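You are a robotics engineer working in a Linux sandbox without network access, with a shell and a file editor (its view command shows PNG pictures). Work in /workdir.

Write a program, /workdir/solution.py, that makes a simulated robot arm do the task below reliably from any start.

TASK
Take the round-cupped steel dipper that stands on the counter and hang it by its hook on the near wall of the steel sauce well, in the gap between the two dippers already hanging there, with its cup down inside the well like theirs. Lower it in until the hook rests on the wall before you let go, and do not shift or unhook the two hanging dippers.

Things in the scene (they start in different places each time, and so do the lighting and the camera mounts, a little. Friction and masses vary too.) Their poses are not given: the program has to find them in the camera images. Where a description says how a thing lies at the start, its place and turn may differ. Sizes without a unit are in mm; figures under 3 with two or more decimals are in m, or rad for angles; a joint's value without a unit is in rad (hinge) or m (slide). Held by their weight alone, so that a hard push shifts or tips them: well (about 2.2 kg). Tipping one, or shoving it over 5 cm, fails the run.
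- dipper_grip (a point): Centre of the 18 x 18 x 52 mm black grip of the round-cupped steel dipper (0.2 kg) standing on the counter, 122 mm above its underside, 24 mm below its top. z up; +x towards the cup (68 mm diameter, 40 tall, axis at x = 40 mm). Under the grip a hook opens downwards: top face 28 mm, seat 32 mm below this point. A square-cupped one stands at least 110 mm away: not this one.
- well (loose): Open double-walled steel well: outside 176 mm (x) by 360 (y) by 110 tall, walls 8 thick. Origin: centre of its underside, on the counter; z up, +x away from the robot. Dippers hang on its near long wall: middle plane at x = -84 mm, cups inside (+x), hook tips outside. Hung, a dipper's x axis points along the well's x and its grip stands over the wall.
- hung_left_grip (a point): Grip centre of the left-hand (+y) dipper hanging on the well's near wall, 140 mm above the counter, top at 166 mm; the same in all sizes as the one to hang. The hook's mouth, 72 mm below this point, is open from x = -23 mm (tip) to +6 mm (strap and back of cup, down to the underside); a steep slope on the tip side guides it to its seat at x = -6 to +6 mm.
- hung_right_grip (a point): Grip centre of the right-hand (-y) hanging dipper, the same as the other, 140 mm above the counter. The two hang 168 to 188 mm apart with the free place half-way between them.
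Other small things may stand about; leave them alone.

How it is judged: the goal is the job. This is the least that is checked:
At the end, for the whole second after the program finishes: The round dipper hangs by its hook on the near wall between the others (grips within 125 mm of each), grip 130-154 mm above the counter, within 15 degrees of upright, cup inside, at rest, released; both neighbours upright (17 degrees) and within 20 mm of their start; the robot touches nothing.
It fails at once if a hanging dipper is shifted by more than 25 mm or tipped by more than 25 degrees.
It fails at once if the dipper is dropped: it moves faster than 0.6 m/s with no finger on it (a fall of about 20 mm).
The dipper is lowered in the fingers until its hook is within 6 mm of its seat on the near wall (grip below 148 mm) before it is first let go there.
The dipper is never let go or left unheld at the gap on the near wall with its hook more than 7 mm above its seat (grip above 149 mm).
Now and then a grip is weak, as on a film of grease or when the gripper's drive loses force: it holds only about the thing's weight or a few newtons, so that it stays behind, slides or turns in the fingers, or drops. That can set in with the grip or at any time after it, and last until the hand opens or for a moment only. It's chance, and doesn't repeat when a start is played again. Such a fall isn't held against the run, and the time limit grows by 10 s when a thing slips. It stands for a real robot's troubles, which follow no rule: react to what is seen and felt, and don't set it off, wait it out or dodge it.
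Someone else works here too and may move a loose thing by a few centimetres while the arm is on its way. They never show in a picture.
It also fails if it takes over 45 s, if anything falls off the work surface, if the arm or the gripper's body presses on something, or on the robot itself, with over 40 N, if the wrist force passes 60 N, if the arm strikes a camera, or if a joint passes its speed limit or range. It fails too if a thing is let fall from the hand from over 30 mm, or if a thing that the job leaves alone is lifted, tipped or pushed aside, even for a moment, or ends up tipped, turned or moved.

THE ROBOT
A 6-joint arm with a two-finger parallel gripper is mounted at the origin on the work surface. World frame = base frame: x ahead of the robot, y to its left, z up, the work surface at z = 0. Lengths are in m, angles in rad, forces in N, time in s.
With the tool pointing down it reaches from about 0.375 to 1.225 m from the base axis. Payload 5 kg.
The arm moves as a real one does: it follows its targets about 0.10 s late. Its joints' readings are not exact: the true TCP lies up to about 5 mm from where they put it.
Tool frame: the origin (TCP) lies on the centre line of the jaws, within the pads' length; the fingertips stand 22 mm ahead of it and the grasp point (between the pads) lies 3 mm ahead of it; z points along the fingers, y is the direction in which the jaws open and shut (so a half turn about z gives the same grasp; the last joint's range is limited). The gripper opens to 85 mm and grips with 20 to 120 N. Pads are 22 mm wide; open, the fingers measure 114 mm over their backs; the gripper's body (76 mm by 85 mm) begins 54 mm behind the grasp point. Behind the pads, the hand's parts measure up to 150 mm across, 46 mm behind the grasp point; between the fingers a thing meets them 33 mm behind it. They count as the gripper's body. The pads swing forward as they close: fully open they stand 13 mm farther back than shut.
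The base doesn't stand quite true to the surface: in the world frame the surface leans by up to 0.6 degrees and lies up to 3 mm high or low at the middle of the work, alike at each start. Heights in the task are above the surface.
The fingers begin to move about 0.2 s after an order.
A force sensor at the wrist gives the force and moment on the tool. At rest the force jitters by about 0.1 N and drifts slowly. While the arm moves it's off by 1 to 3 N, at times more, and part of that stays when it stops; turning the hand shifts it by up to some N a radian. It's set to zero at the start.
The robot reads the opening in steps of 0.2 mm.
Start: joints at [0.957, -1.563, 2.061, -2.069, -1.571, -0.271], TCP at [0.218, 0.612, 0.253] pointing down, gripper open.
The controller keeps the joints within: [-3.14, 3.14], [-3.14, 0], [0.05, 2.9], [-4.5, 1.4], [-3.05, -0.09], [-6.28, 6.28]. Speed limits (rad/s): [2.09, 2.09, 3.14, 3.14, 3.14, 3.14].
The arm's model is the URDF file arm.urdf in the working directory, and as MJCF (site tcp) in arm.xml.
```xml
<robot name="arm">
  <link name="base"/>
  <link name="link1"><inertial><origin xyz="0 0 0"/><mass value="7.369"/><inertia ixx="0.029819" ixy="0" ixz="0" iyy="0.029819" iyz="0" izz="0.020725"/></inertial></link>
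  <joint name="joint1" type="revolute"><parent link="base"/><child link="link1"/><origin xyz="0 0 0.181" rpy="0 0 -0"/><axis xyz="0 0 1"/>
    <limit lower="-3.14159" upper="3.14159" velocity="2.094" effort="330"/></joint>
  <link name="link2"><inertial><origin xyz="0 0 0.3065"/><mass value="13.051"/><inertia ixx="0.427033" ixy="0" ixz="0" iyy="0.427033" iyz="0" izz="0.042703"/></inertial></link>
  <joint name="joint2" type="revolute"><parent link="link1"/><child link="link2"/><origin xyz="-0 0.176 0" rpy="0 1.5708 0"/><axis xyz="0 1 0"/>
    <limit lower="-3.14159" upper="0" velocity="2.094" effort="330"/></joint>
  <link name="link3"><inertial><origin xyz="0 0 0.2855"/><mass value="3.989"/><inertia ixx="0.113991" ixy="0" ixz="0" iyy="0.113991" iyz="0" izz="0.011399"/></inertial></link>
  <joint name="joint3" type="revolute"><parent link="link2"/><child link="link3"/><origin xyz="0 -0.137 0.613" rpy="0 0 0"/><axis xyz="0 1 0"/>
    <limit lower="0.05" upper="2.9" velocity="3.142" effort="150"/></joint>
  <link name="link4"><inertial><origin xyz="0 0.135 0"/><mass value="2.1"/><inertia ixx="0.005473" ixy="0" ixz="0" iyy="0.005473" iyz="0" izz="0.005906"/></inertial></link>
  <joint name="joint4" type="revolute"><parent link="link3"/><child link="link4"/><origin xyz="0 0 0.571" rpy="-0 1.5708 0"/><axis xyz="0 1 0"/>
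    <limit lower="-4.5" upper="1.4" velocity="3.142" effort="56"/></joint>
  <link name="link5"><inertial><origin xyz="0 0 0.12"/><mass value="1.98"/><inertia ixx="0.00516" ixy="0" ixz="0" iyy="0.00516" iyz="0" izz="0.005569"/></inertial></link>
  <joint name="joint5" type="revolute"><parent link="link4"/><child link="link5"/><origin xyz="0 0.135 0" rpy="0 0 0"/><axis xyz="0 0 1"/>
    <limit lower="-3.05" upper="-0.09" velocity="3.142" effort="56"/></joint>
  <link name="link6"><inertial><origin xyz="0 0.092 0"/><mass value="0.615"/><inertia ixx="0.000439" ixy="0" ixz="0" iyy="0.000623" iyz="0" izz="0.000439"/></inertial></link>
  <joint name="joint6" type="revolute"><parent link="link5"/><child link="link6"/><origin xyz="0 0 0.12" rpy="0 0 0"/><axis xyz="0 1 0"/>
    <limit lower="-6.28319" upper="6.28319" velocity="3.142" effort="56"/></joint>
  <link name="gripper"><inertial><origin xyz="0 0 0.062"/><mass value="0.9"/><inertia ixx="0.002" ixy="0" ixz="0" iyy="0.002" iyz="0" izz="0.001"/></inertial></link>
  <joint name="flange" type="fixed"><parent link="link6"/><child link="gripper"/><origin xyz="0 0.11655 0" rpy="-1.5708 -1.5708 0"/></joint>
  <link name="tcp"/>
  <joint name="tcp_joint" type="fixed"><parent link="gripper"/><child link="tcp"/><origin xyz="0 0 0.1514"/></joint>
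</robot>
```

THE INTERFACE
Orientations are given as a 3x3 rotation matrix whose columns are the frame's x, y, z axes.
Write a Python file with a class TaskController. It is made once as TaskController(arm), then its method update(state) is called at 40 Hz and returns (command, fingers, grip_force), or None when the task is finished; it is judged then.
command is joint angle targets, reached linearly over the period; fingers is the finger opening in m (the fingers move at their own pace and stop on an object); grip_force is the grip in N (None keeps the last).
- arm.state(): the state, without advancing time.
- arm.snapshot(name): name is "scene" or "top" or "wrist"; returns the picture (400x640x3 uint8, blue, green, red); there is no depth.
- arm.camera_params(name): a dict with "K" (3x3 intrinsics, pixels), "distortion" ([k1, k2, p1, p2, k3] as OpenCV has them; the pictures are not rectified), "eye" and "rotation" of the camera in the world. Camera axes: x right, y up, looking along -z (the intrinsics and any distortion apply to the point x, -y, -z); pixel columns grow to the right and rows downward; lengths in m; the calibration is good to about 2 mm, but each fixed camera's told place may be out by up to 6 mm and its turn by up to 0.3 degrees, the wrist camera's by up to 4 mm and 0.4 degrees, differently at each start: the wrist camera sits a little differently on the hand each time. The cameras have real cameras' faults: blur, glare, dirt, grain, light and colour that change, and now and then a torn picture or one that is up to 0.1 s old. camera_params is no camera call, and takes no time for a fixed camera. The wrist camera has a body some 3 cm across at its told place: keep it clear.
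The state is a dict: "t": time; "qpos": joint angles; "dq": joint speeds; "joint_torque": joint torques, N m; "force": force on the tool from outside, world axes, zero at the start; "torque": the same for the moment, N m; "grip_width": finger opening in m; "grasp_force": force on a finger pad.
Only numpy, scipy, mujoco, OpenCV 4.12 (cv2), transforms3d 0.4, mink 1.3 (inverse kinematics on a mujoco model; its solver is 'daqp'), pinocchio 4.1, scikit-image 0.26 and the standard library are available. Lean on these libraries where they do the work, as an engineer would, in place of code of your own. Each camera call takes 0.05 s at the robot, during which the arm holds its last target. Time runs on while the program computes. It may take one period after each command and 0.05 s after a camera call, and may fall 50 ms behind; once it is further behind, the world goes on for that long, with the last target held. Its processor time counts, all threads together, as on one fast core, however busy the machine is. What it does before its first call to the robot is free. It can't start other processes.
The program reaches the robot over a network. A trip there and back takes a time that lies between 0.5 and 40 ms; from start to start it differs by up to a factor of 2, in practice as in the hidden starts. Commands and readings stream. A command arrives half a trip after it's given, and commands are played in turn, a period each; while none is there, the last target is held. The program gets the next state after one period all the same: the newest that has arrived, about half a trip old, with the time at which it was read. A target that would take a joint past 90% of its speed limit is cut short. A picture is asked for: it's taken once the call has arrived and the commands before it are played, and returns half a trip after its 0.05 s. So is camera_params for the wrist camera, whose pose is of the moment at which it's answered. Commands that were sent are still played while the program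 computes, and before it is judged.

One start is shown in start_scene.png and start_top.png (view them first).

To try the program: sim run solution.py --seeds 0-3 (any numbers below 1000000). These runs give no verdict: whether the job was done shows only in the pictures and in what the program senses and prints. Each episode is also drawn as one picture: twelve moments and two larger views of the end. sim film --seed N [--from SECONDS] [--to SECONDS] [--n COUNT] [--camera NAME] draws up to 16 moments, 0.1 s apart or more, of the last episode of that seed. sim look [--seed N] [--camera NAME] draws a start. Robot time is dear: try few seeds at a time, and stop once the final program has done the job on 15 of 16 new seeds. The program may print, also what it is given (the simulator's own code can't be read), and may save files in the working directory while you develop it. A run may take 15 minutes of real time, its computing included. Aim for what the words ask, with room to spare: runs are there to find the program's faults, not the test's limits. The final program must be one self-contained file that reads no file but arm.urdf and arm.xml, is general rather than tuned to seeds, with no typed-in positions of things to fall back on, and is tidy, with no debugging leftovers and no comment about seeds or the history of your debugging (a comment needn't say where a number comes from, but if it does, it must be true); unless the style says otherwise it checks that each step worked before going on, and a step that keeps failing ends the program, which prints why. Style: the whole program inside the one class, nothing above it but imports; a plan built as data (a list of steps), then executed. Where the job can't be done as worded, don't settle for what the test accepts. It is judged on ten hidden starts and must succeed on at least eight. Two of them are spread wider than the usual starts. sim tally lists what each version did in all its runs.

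View /workdir/start_scene.png

View /workdir/start_top.png

```bash
cd /workdir; ls -la; cat arm.xml; sim --help; nproc
```

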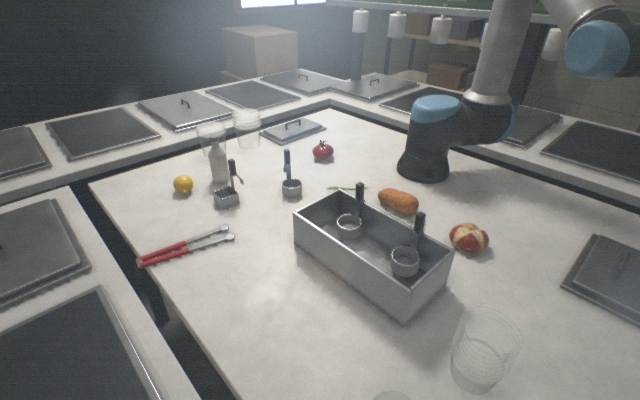

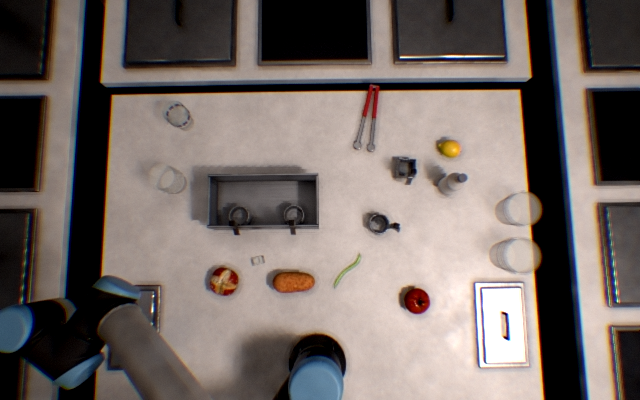

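```text
total 680
drwxr-xr-x  3 agent agent   4096 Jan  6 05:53 .
drwxr-xr-x 23 root  root    4096 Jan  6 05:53 ..
-rw-r--r--  1 agent agent   2861 Jan  1  1970 arm.urdf
-rw-r--r--  1 agent agent   1916 Jan  1  1970 arm.xml
drwxr-xr-x  2 agent agent   4096 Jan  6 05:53 pics
-rw-r--r--  1 agent agent 372346 Jan  1  1970 start_scene.png
-rw-r--r--  1 agent agent 300520 Jan  1  1970 start_top.png
<mujoco model="arm">
  <compiler angle="radian" eulerseq="XYZ"/>
  <worldbody>
    <body name="link1" pos="0 0 0.181" euler="0 0 -0">
      <joint name="joint1" axis="0 0 1" range="-3.14159 3.14159" armature="7.38"/>
      <inertial pos="0 0 0" mass="7.369" fullinertia="0.029819 0.029819 0.020725 0 0 0"/>
      <body name="link2" pos="-0 0.176 0" euler="0 1.5708 0">
        <joint name="joint2" axis="0 1 0" range="-3.14159 0" armature="7.38"/>
        <inertial pos="0 0 0.3065" mass="13.051" fullinertia="0.427033 0.427033 0.042703 0 0 0"/>
        <body name="link3" pos="0 -0.137 0.613" euler="0 0 0">
          <joint name="joint3" axis="0 1 0" range="0.05 2.9" armature="2.77"/>
          <inertial pos="0 0 0.2855" mass="3.989" fullinertia="0.113991 0.113991 0.011399 0 0 0"/>
          <body name="link4" pos="0 0 0.571" euler="-0 1.5708 0">
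            <joint name="joint4" axis="0 1 0" range="-4.5 1.4" armature="0.847"/>
            <inertial pos="0 0.135 0" mass="2.1" fullinertia="0.005473 0.005473 0.005906 0 0 0"/>
            <body name="link5" pos="0 0.135 0" euler="0 0 0">
              <joint name="joint5" axis="0 0 1" range="-3.05 -0.09" armature="0.839"/>
              <inertial pos="0 0 0.12" mass="1.98" fullinertia="0.00516 0.00516 0.005569 0 0 0"/>
              <body name="link6" pos="0 0 0.12" euler="0 0 0">
                <joint name="joint6" axis="0 1 0" range="-6.28319 6.28319" armature="0.833"/>
                <inertial pos="0 0.092 0" mass="0.615" fullinertia="0.000439 0.000623 0.000439 0 0 0"/>
                <body name="gripper" pos="0 0.11655 0" euler="-1.5708 -1.5708 0">
                  <inertial pos="0 0 0.062" mass="0.9" diaginertia="0.002 0.002 0.001"/>
                  <site name="tcp" pos="0 0 0.1514"/>
                </body>
              </body>
            </body>
          </body>
        </body>
      </body>
    </body>
  </worldbody>
</mujoco>usage: sim [-h] {run,look,film,tally} ...

positional arguments:
  {run,look,film,tally}

options:
  -h, --help            show this help message and exit
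4
```

```bash
cd /workdir; for c in run look film tally; do sim $c --help; done; ls pics; for s in 0 1 2 3 4 5; do sim look --seed $s --camera top; done; sim look --seed 0 --camera wrist; ls pics
```

```text
usage: sim run [-h] [--seeds SEEDS] [--film] program

positional arguments:
  program

options:
  -h, --help     show this help message and exit
  --seeds SEEDS
  --film
usage: sim look [-h] [--seed SEED] [--camera CAMERA]

options:
  -h, --help       show this help message and exit
  --seed SEED
  --camera CAMERA
usage: sim film [-h] [--seed SEED] [--from START] [--to STOP] [--n N]
                [--camera CAMERA]

options:
  -h, --help       show this help message and exit
  --seed SEED
  --from START
  --to STOP
  --n N
  --camera CAMERA
usage: sim tally [-h] [program]

positional arguments:
  program

options:
  -h, --help  show this help message and exit
picture: /workdir/pics/look_1.png
picture: /workdir/pics/look_2.png
picture: /workdir/pics/look_3.png
picture: /workdir/pics/look_4.png
picture: /workdir/pics/look_5.png
picture: /workdir/pics/look_6.png
picture: /workdir/pics/look_7.png
look_1.png
look_2.png
look_3.png
look_4.png
look_5.png
look_6.png
look_7.png
```

```bash
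cd /workdir; python3 -c "
import cv2,numpy as np
im=[cv2.imread(f'pics/look_{i}.png') for i in range(1,8)]
print([i.shape for i in im])
cv2.imwrite('m.png',np.vstack([np.hstack(im[0:2]),np.hstack(im[2:4]),np.hstack(im[4:6])]))"
```

View /workdir/m.png

View /workdir/pics/look_7.png

```text
[(400, 640, 3), (400, 640, 3), (400, 640, 3), (400, 640, 3), (400, 640, 3), (400, 640, 3), (400, 640, 3)]
```

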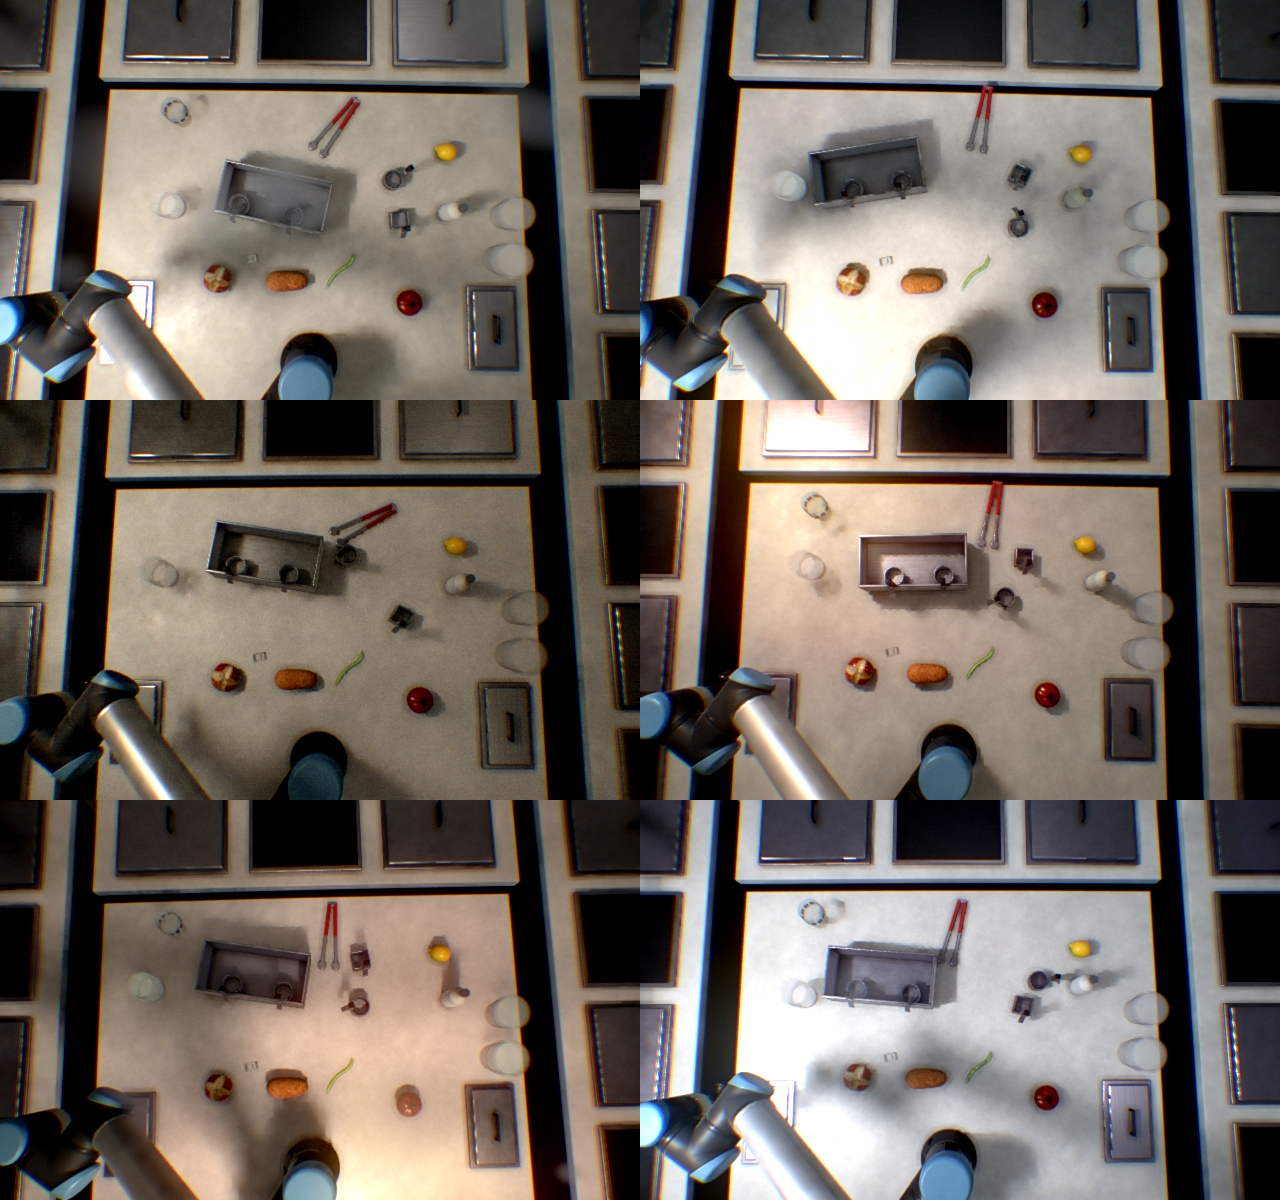

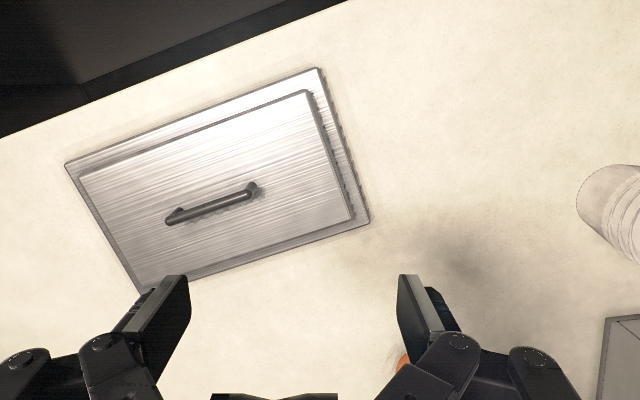

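```bash
cd /workdir; mkdir -p dev data; cat > dev/survey.py <<'E'
import numpy as np, mujoco, pickle, time, cv2
from scipy.spatial.transform import Rotation as Rot
class TaskController:
    def __init__(s, arm):
        s.arm=arm; s.m=mujoco.MjModel.from_xml_path('arm.xml'); s.d=mujoco.MjData(s.m)
        s.g=s.run(); s.log=[]
    def fk(s,q):
        s.d.qpos[:]=q; mujoco.mj_kinematics(s.m,s.d); mujoco.mj_comPos(s.m,s.d)
        return s.d.site_xpos[0].copy(), s.d.site_xmat[0].reshape(3,3).copy()
    def ik(s,p,R,q):
        q=q.copy(); J=np.zeros((6,6))
        for i in range(100):
            a,A=s.fk(q); e=np.r_[p-a,Rot.from_matrix(R@A.T).as_rotvec()]
            mujoco.mj_jacSite(s.m,s.d,J[:3],J[3:],0); dq=np.linalg.solve(J,e); q+=dq*min(1,.3/max(abs(dq).max(),1e-9))
        return q
    def snap(s,n):
        im=s.arm.snapshot(n); c=s.arm.camera_params(n); st=s.arm.state()
        s.log.append((n,im,c,s.fk(st['qpos']),st))
        p,R=s.fk(st['qpos'])
        print(n,st['t'],c if len(s.log)<4 else '', R.T@(np.array(c['eye'])-p), R.T@np.array(c['rotation']) if n=='wrist' else '')
    def run(s):
        q=np.array(s.st['qpos']); print(s.st, s.fk(q))
        for n in ['top','scene','wrist']: s.snap(n)
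        for x,y,z,yaw in [(.55,.15,.33,0),(.6,-.25,.33,0),(.62,-.25,.25,1.57),(.6,.12,.28,1.57)]:
            R0=s.fk(np.array([0,-1.563,2.061,-2.069,-1.571,0]))[1]
            R=Rot.from_euler('z',yaw).as_matrix()@np.diag([1.,-1,-1])
            q1=s.ik(np.array([x,y,z]),R,q); print(q1)
            n=int(40*max(1,abs(q1-q).max()/0.9))
            for i in range(n+15):
                u=min(1,(i+1)/n); u=u*u*(3-2*u); yield (q+(q1-q)*u,0.085,40)
            q=q1; s.snap('wrist')
        pickle.dump(s.log,open('data/survey_%d.pkl'%int(time.time()*10),'wb'))
    def update(s,st):
        s.st=st
        return next(s.g,None)
E
sim run dev/survey.py --seeds 0; ls data
```

```text
seed 0: ran (7.96 s)
  peaks (forces smoothed over 0.04 s; joint_speed as a share of its limit): {'wrist_N': 3.51, 'joint_speed': 0.65}
  printed:
    {'t': 0.0, 'qpos': array([ 0.95699768, -1.5633011 ,  2.06120416, -2.06879914, -1.57079955,
           -0.27100592]), 'dq': array([ 5.34261539e-04, -4.84828757e-05, -5.50062029e-04, -9.14317368e-04,
            5.75102586e-04, -4.03735303e-04]), 'joint_torque': array([ 2.70532398e-01, -4.28836130e+01, -4.13400093e+01, -4.15269225e+00,
           -5.99960758e-03,  1.85208729e-02]), 'force': array([0., 0., 0.]), 'torque': array([-3.26394619e-05, -4.59247656e-04,  2.77803683e-04]), 'grasp_force': 0.0, 'grip_width': 0.08531000000000001} (array([0.2184925 , 0.61219262, 0.25334141]), array([[ 3.36115187e-01,  9.41820884e-01,  5.93185722e-05],
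           [ 9.41820882e-01, -3.36115190e-01,  7.24522433e-05],
           [ 8.81749090e-05,  3.15151707e-05, -9.99999996e-01]]))
    top 0.05 {'K': array([[393.54,   0.  , 316.42],
           [  0.  , 393.06, 202.01],
           [  0.  ,   0.  ,   1.  ]]), 'distortion': array([-0.05248,  0.06424,  0.00052,  0.00041, -0.0226 ]), 'eye': array([ 0.37153615, -0.03172029,  1.37520631]), 'rotation': array([[ 0.01105859,  0.99248529, -0.1218633 ],
           [-0.9999078 ,  0.01001541, -0.0091695 ],
           [-0.00788008,  0.12195347,  0.99250454]])} [-0.55490985  0.3606032  -1.12190388] 
    scene 0.1 {'K': array([[338.74,   0.  , 316.53],
           [  0.  , 337.82, 192.51],
           [  0.  ,   0.  ,   1.  ]]), 'distortion': array([ 0.057, -0.05 ,  0.   ,  0.   ,  0.   ]), 'eye': array([1.08418831, 0.5410787 , 0.62637261]), 'rotation': array([[-0.71206071, -0.37942838,  0.5907653 ],
           [ 0.70203861, -0.39740213,  0.59094275],
           [ 0.01055094,  0.83552717,  0.54934782]])} [ 0.22403433  0.83924507 -0.3729825 ] 
    wrist 0.15 {'K': array([[361.425     ,   0.        , 322.44166667],
           [  0.        , 361.01666667, 199.58333333],
           [  0.        ,   0.        ,   1.        ]]), 'distortion': array([-5.458e-02,  6.029e-02,  8.000e-05,  9.400e-04, -1.958e-02]), 'eye': array([0.25792431, 0.68317305, 0.37301709]), 'rotation': array([[ 9.41466203e-01,  3.20022972e-01,  1.05956057e-01],
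           [-3.37107376e-01,  8.93819548e-01,  2.95711401e-01],
           [-7.11535138e-05, -3.14120858e-01,  9.49383000e-01]])} [ 0.08011373  0.01328634 -0.11966679] [[-1.05170986e-03  9.49353290e-01  3.14208886e-01]
     [ 9.99999442e-01  9.67171218e-04  4.24946904e-04]
     [ 9.95309502e-05  3.14209157e-01 -9.49353778e-01]]
    [-0.04391418 -1.76353766  2.09292466 -1.90019051 -1.57079266 -0.04391051]
    wrist 1.6833  [ 0.08011282  0.01328611 -0.11966494] [[-1.05801595e-03  9.49353166e-01  3.14209242e-01]
     [ 9.99999435e-01  9.71017895e-04  4.33394113e-04]
     [ 1.06341276e-04  3.14209522e-01 -9.49353656e-01]]
    [-0.66578879 -1.62022242  1.969299   -1.91987799 -1.57079344 -0.66578511]
    wrist 3.1083  [ 0.08011331  0.01328529 -0.11966632] [[-1.05154488e-03  9.49353286e-01  3.14208900e-01]
     [ 9.99999442e-01  9.66810446e-04  4.25511896e-04]
     [ 1.00180669e-04  3.14209173e-01 -9.49353773e-01]]
    [-0.64659797 -1.52945373  2.03299325 -2.07434027 -1.57079854 -2.21659429]
    wrist 5.2333  [ 0.08011001  0.01328466 -0.11966264] [[-1.05363849e-03  9.49349892e-01  3.14219146e-01]
     [ 9.99999439e-01  9.66692074e-04  4.32528956e-04]
     [ 1.06868160e-04  3.14219425e-01 -9.49350379e-01]]
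    [-0.09095194 -1.65180418  2.093404   -2.01239983 -1.57079666 -1.66094826]
    wrist 6.6583  [ 0.0801128   0.01328371 -0.11966665] [[-1.04568556e-03  9.49351585e-01  3.14214058e-01]
     [ 9.99999449e-01  9.62606565e-04  4.19564020e-04]
     [ 9.58492532e-05  3.14214323e-01 -9.49352068e-01]]
seed 0 drawn, picture: /workdir/pics/film_1_0.png
1 run
survey_17992149855.pkl
```

```bash
cd /workdir; python3 -c "
import cv2,numpy as np,pickle,glob
L=pickle.load(open(glob.glob('data/survey*')[0],'rb'))
im=[l[1] for l in L]
cv2.imwrite('m.png',np.vstack([np.hstack(im[0:2]),np.hstack(im[3:5]),np.hstack(im[5:7])]))"
```

View /workdir/m.png

View /workdir/pics/film_1_0.png

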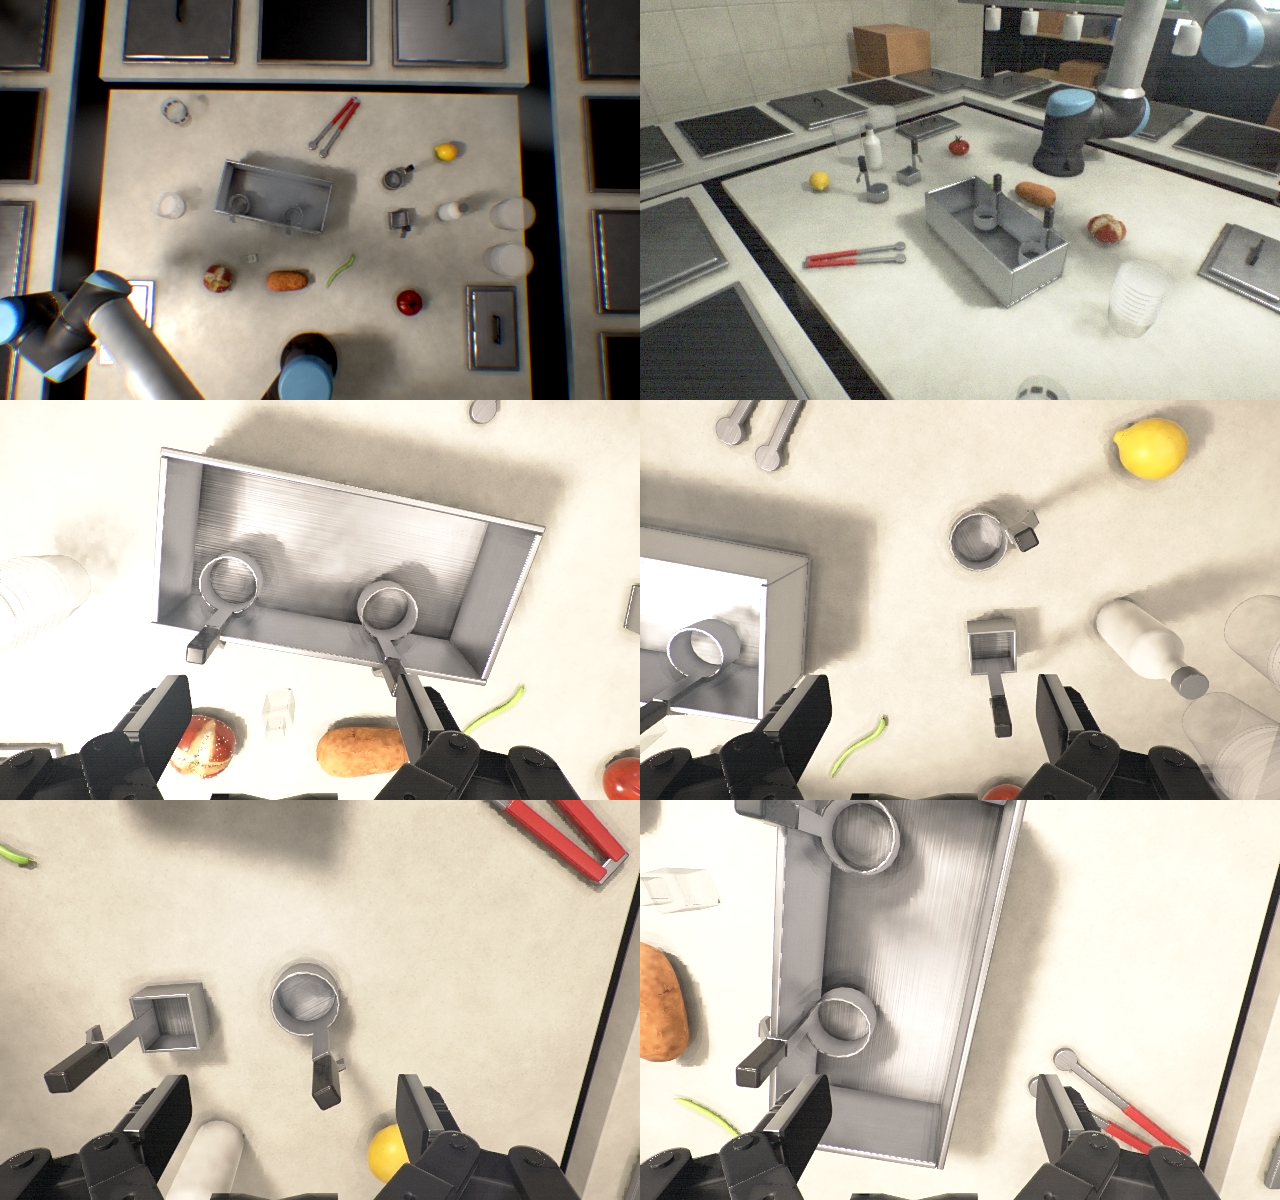

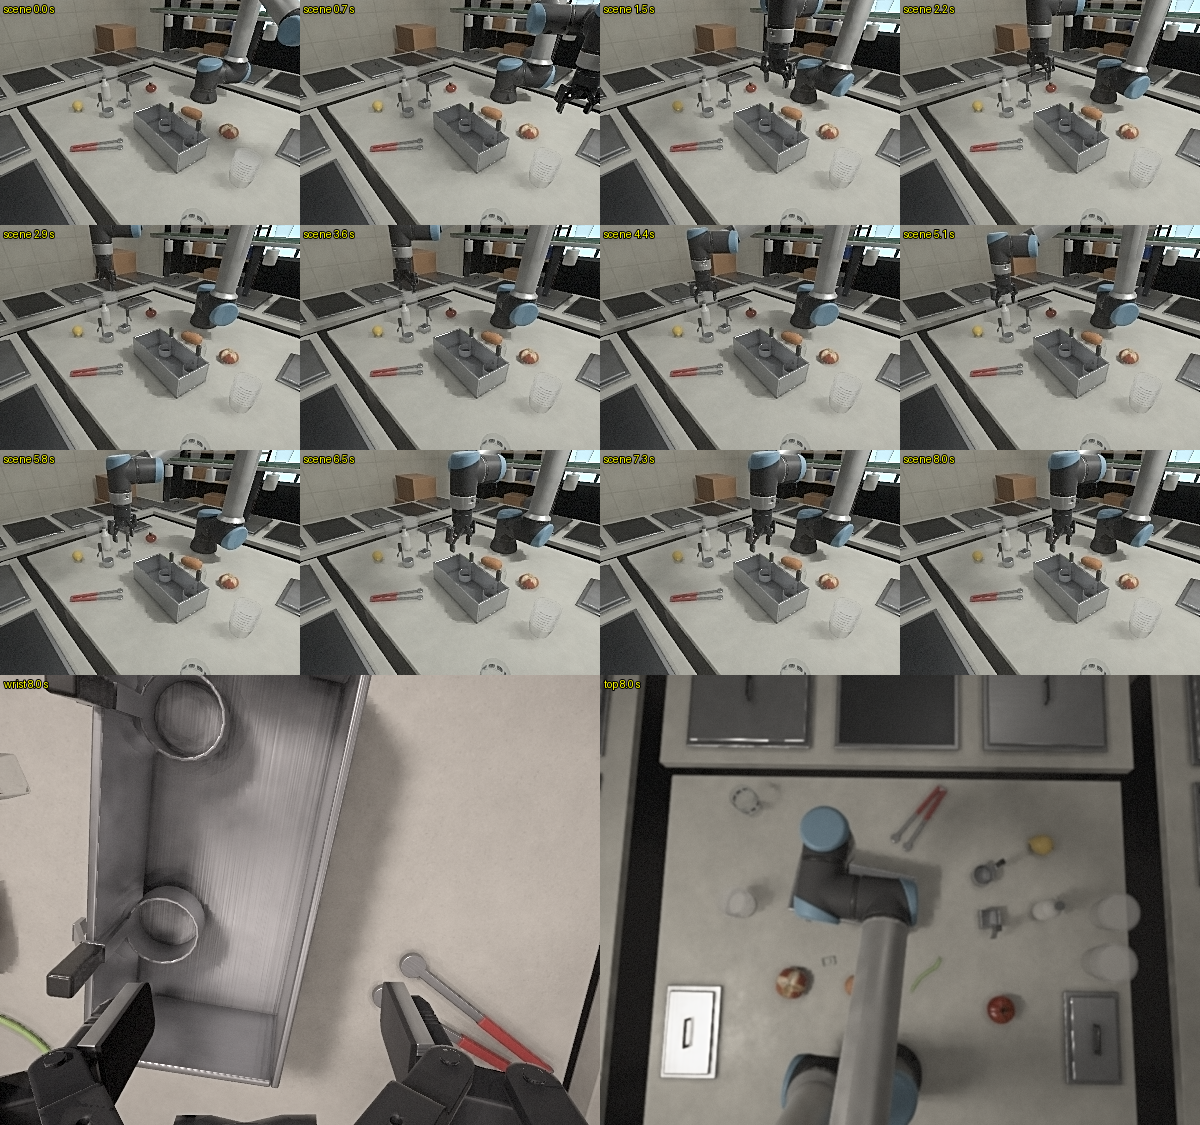

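```bash
cd /workdir; python3 -c "
import cv2,numpy as np,pickle,glob
L=pickle.load(open(glob.glob('data/survey*')[0],'rb'))
im=[l[1] for l in L]
def z(i,x,y,w=160): return cv2.resize(im[i][y:y+w,x:x+w],(480,480),interpolation=cv2.INTER_CUBIC)
cv2.imwrite('m.png',np.vstack([np.hstack([z(5,230,155),z(5,45,160),z(4,280,60)]),np.hstack([z(6,85,160),z(1,180,90,120),z(0,360,140,120)])]))
def ray(c,u,v):
    x=cv2.undistortPoints(np.array([[[u,v]]],float),c['K'],c['distortion'])[0,0]; return c['eye'],c['rotation']@np.array([x[0],-x[1],-1])
def tri(o):
    A=0;b=0
    for i,u,v in o:
        e,d=ray(L[i][2],u,v);d/=np.linalg.norm(d);P=np.eye(3)-np.outer(d,d);A=A+P;b=b+P@e
    return np.linalg.solve(A,b)
print('bottle',tri([(4,551,284),(1,230,126),(0,464,208)]))
print('grip',tri([(4,387,139),(5,327,300)]),tri([(4,339,141),(5,305,205)]))
"
```

View /workdir/m.png

```text
bottle [ 0.50383534 -0.47642663  0.16125353]
grip [ 0.63531285 -0.31583372  0.15326501] [ 0.61640646 -0.28142662  0.04922265]
```

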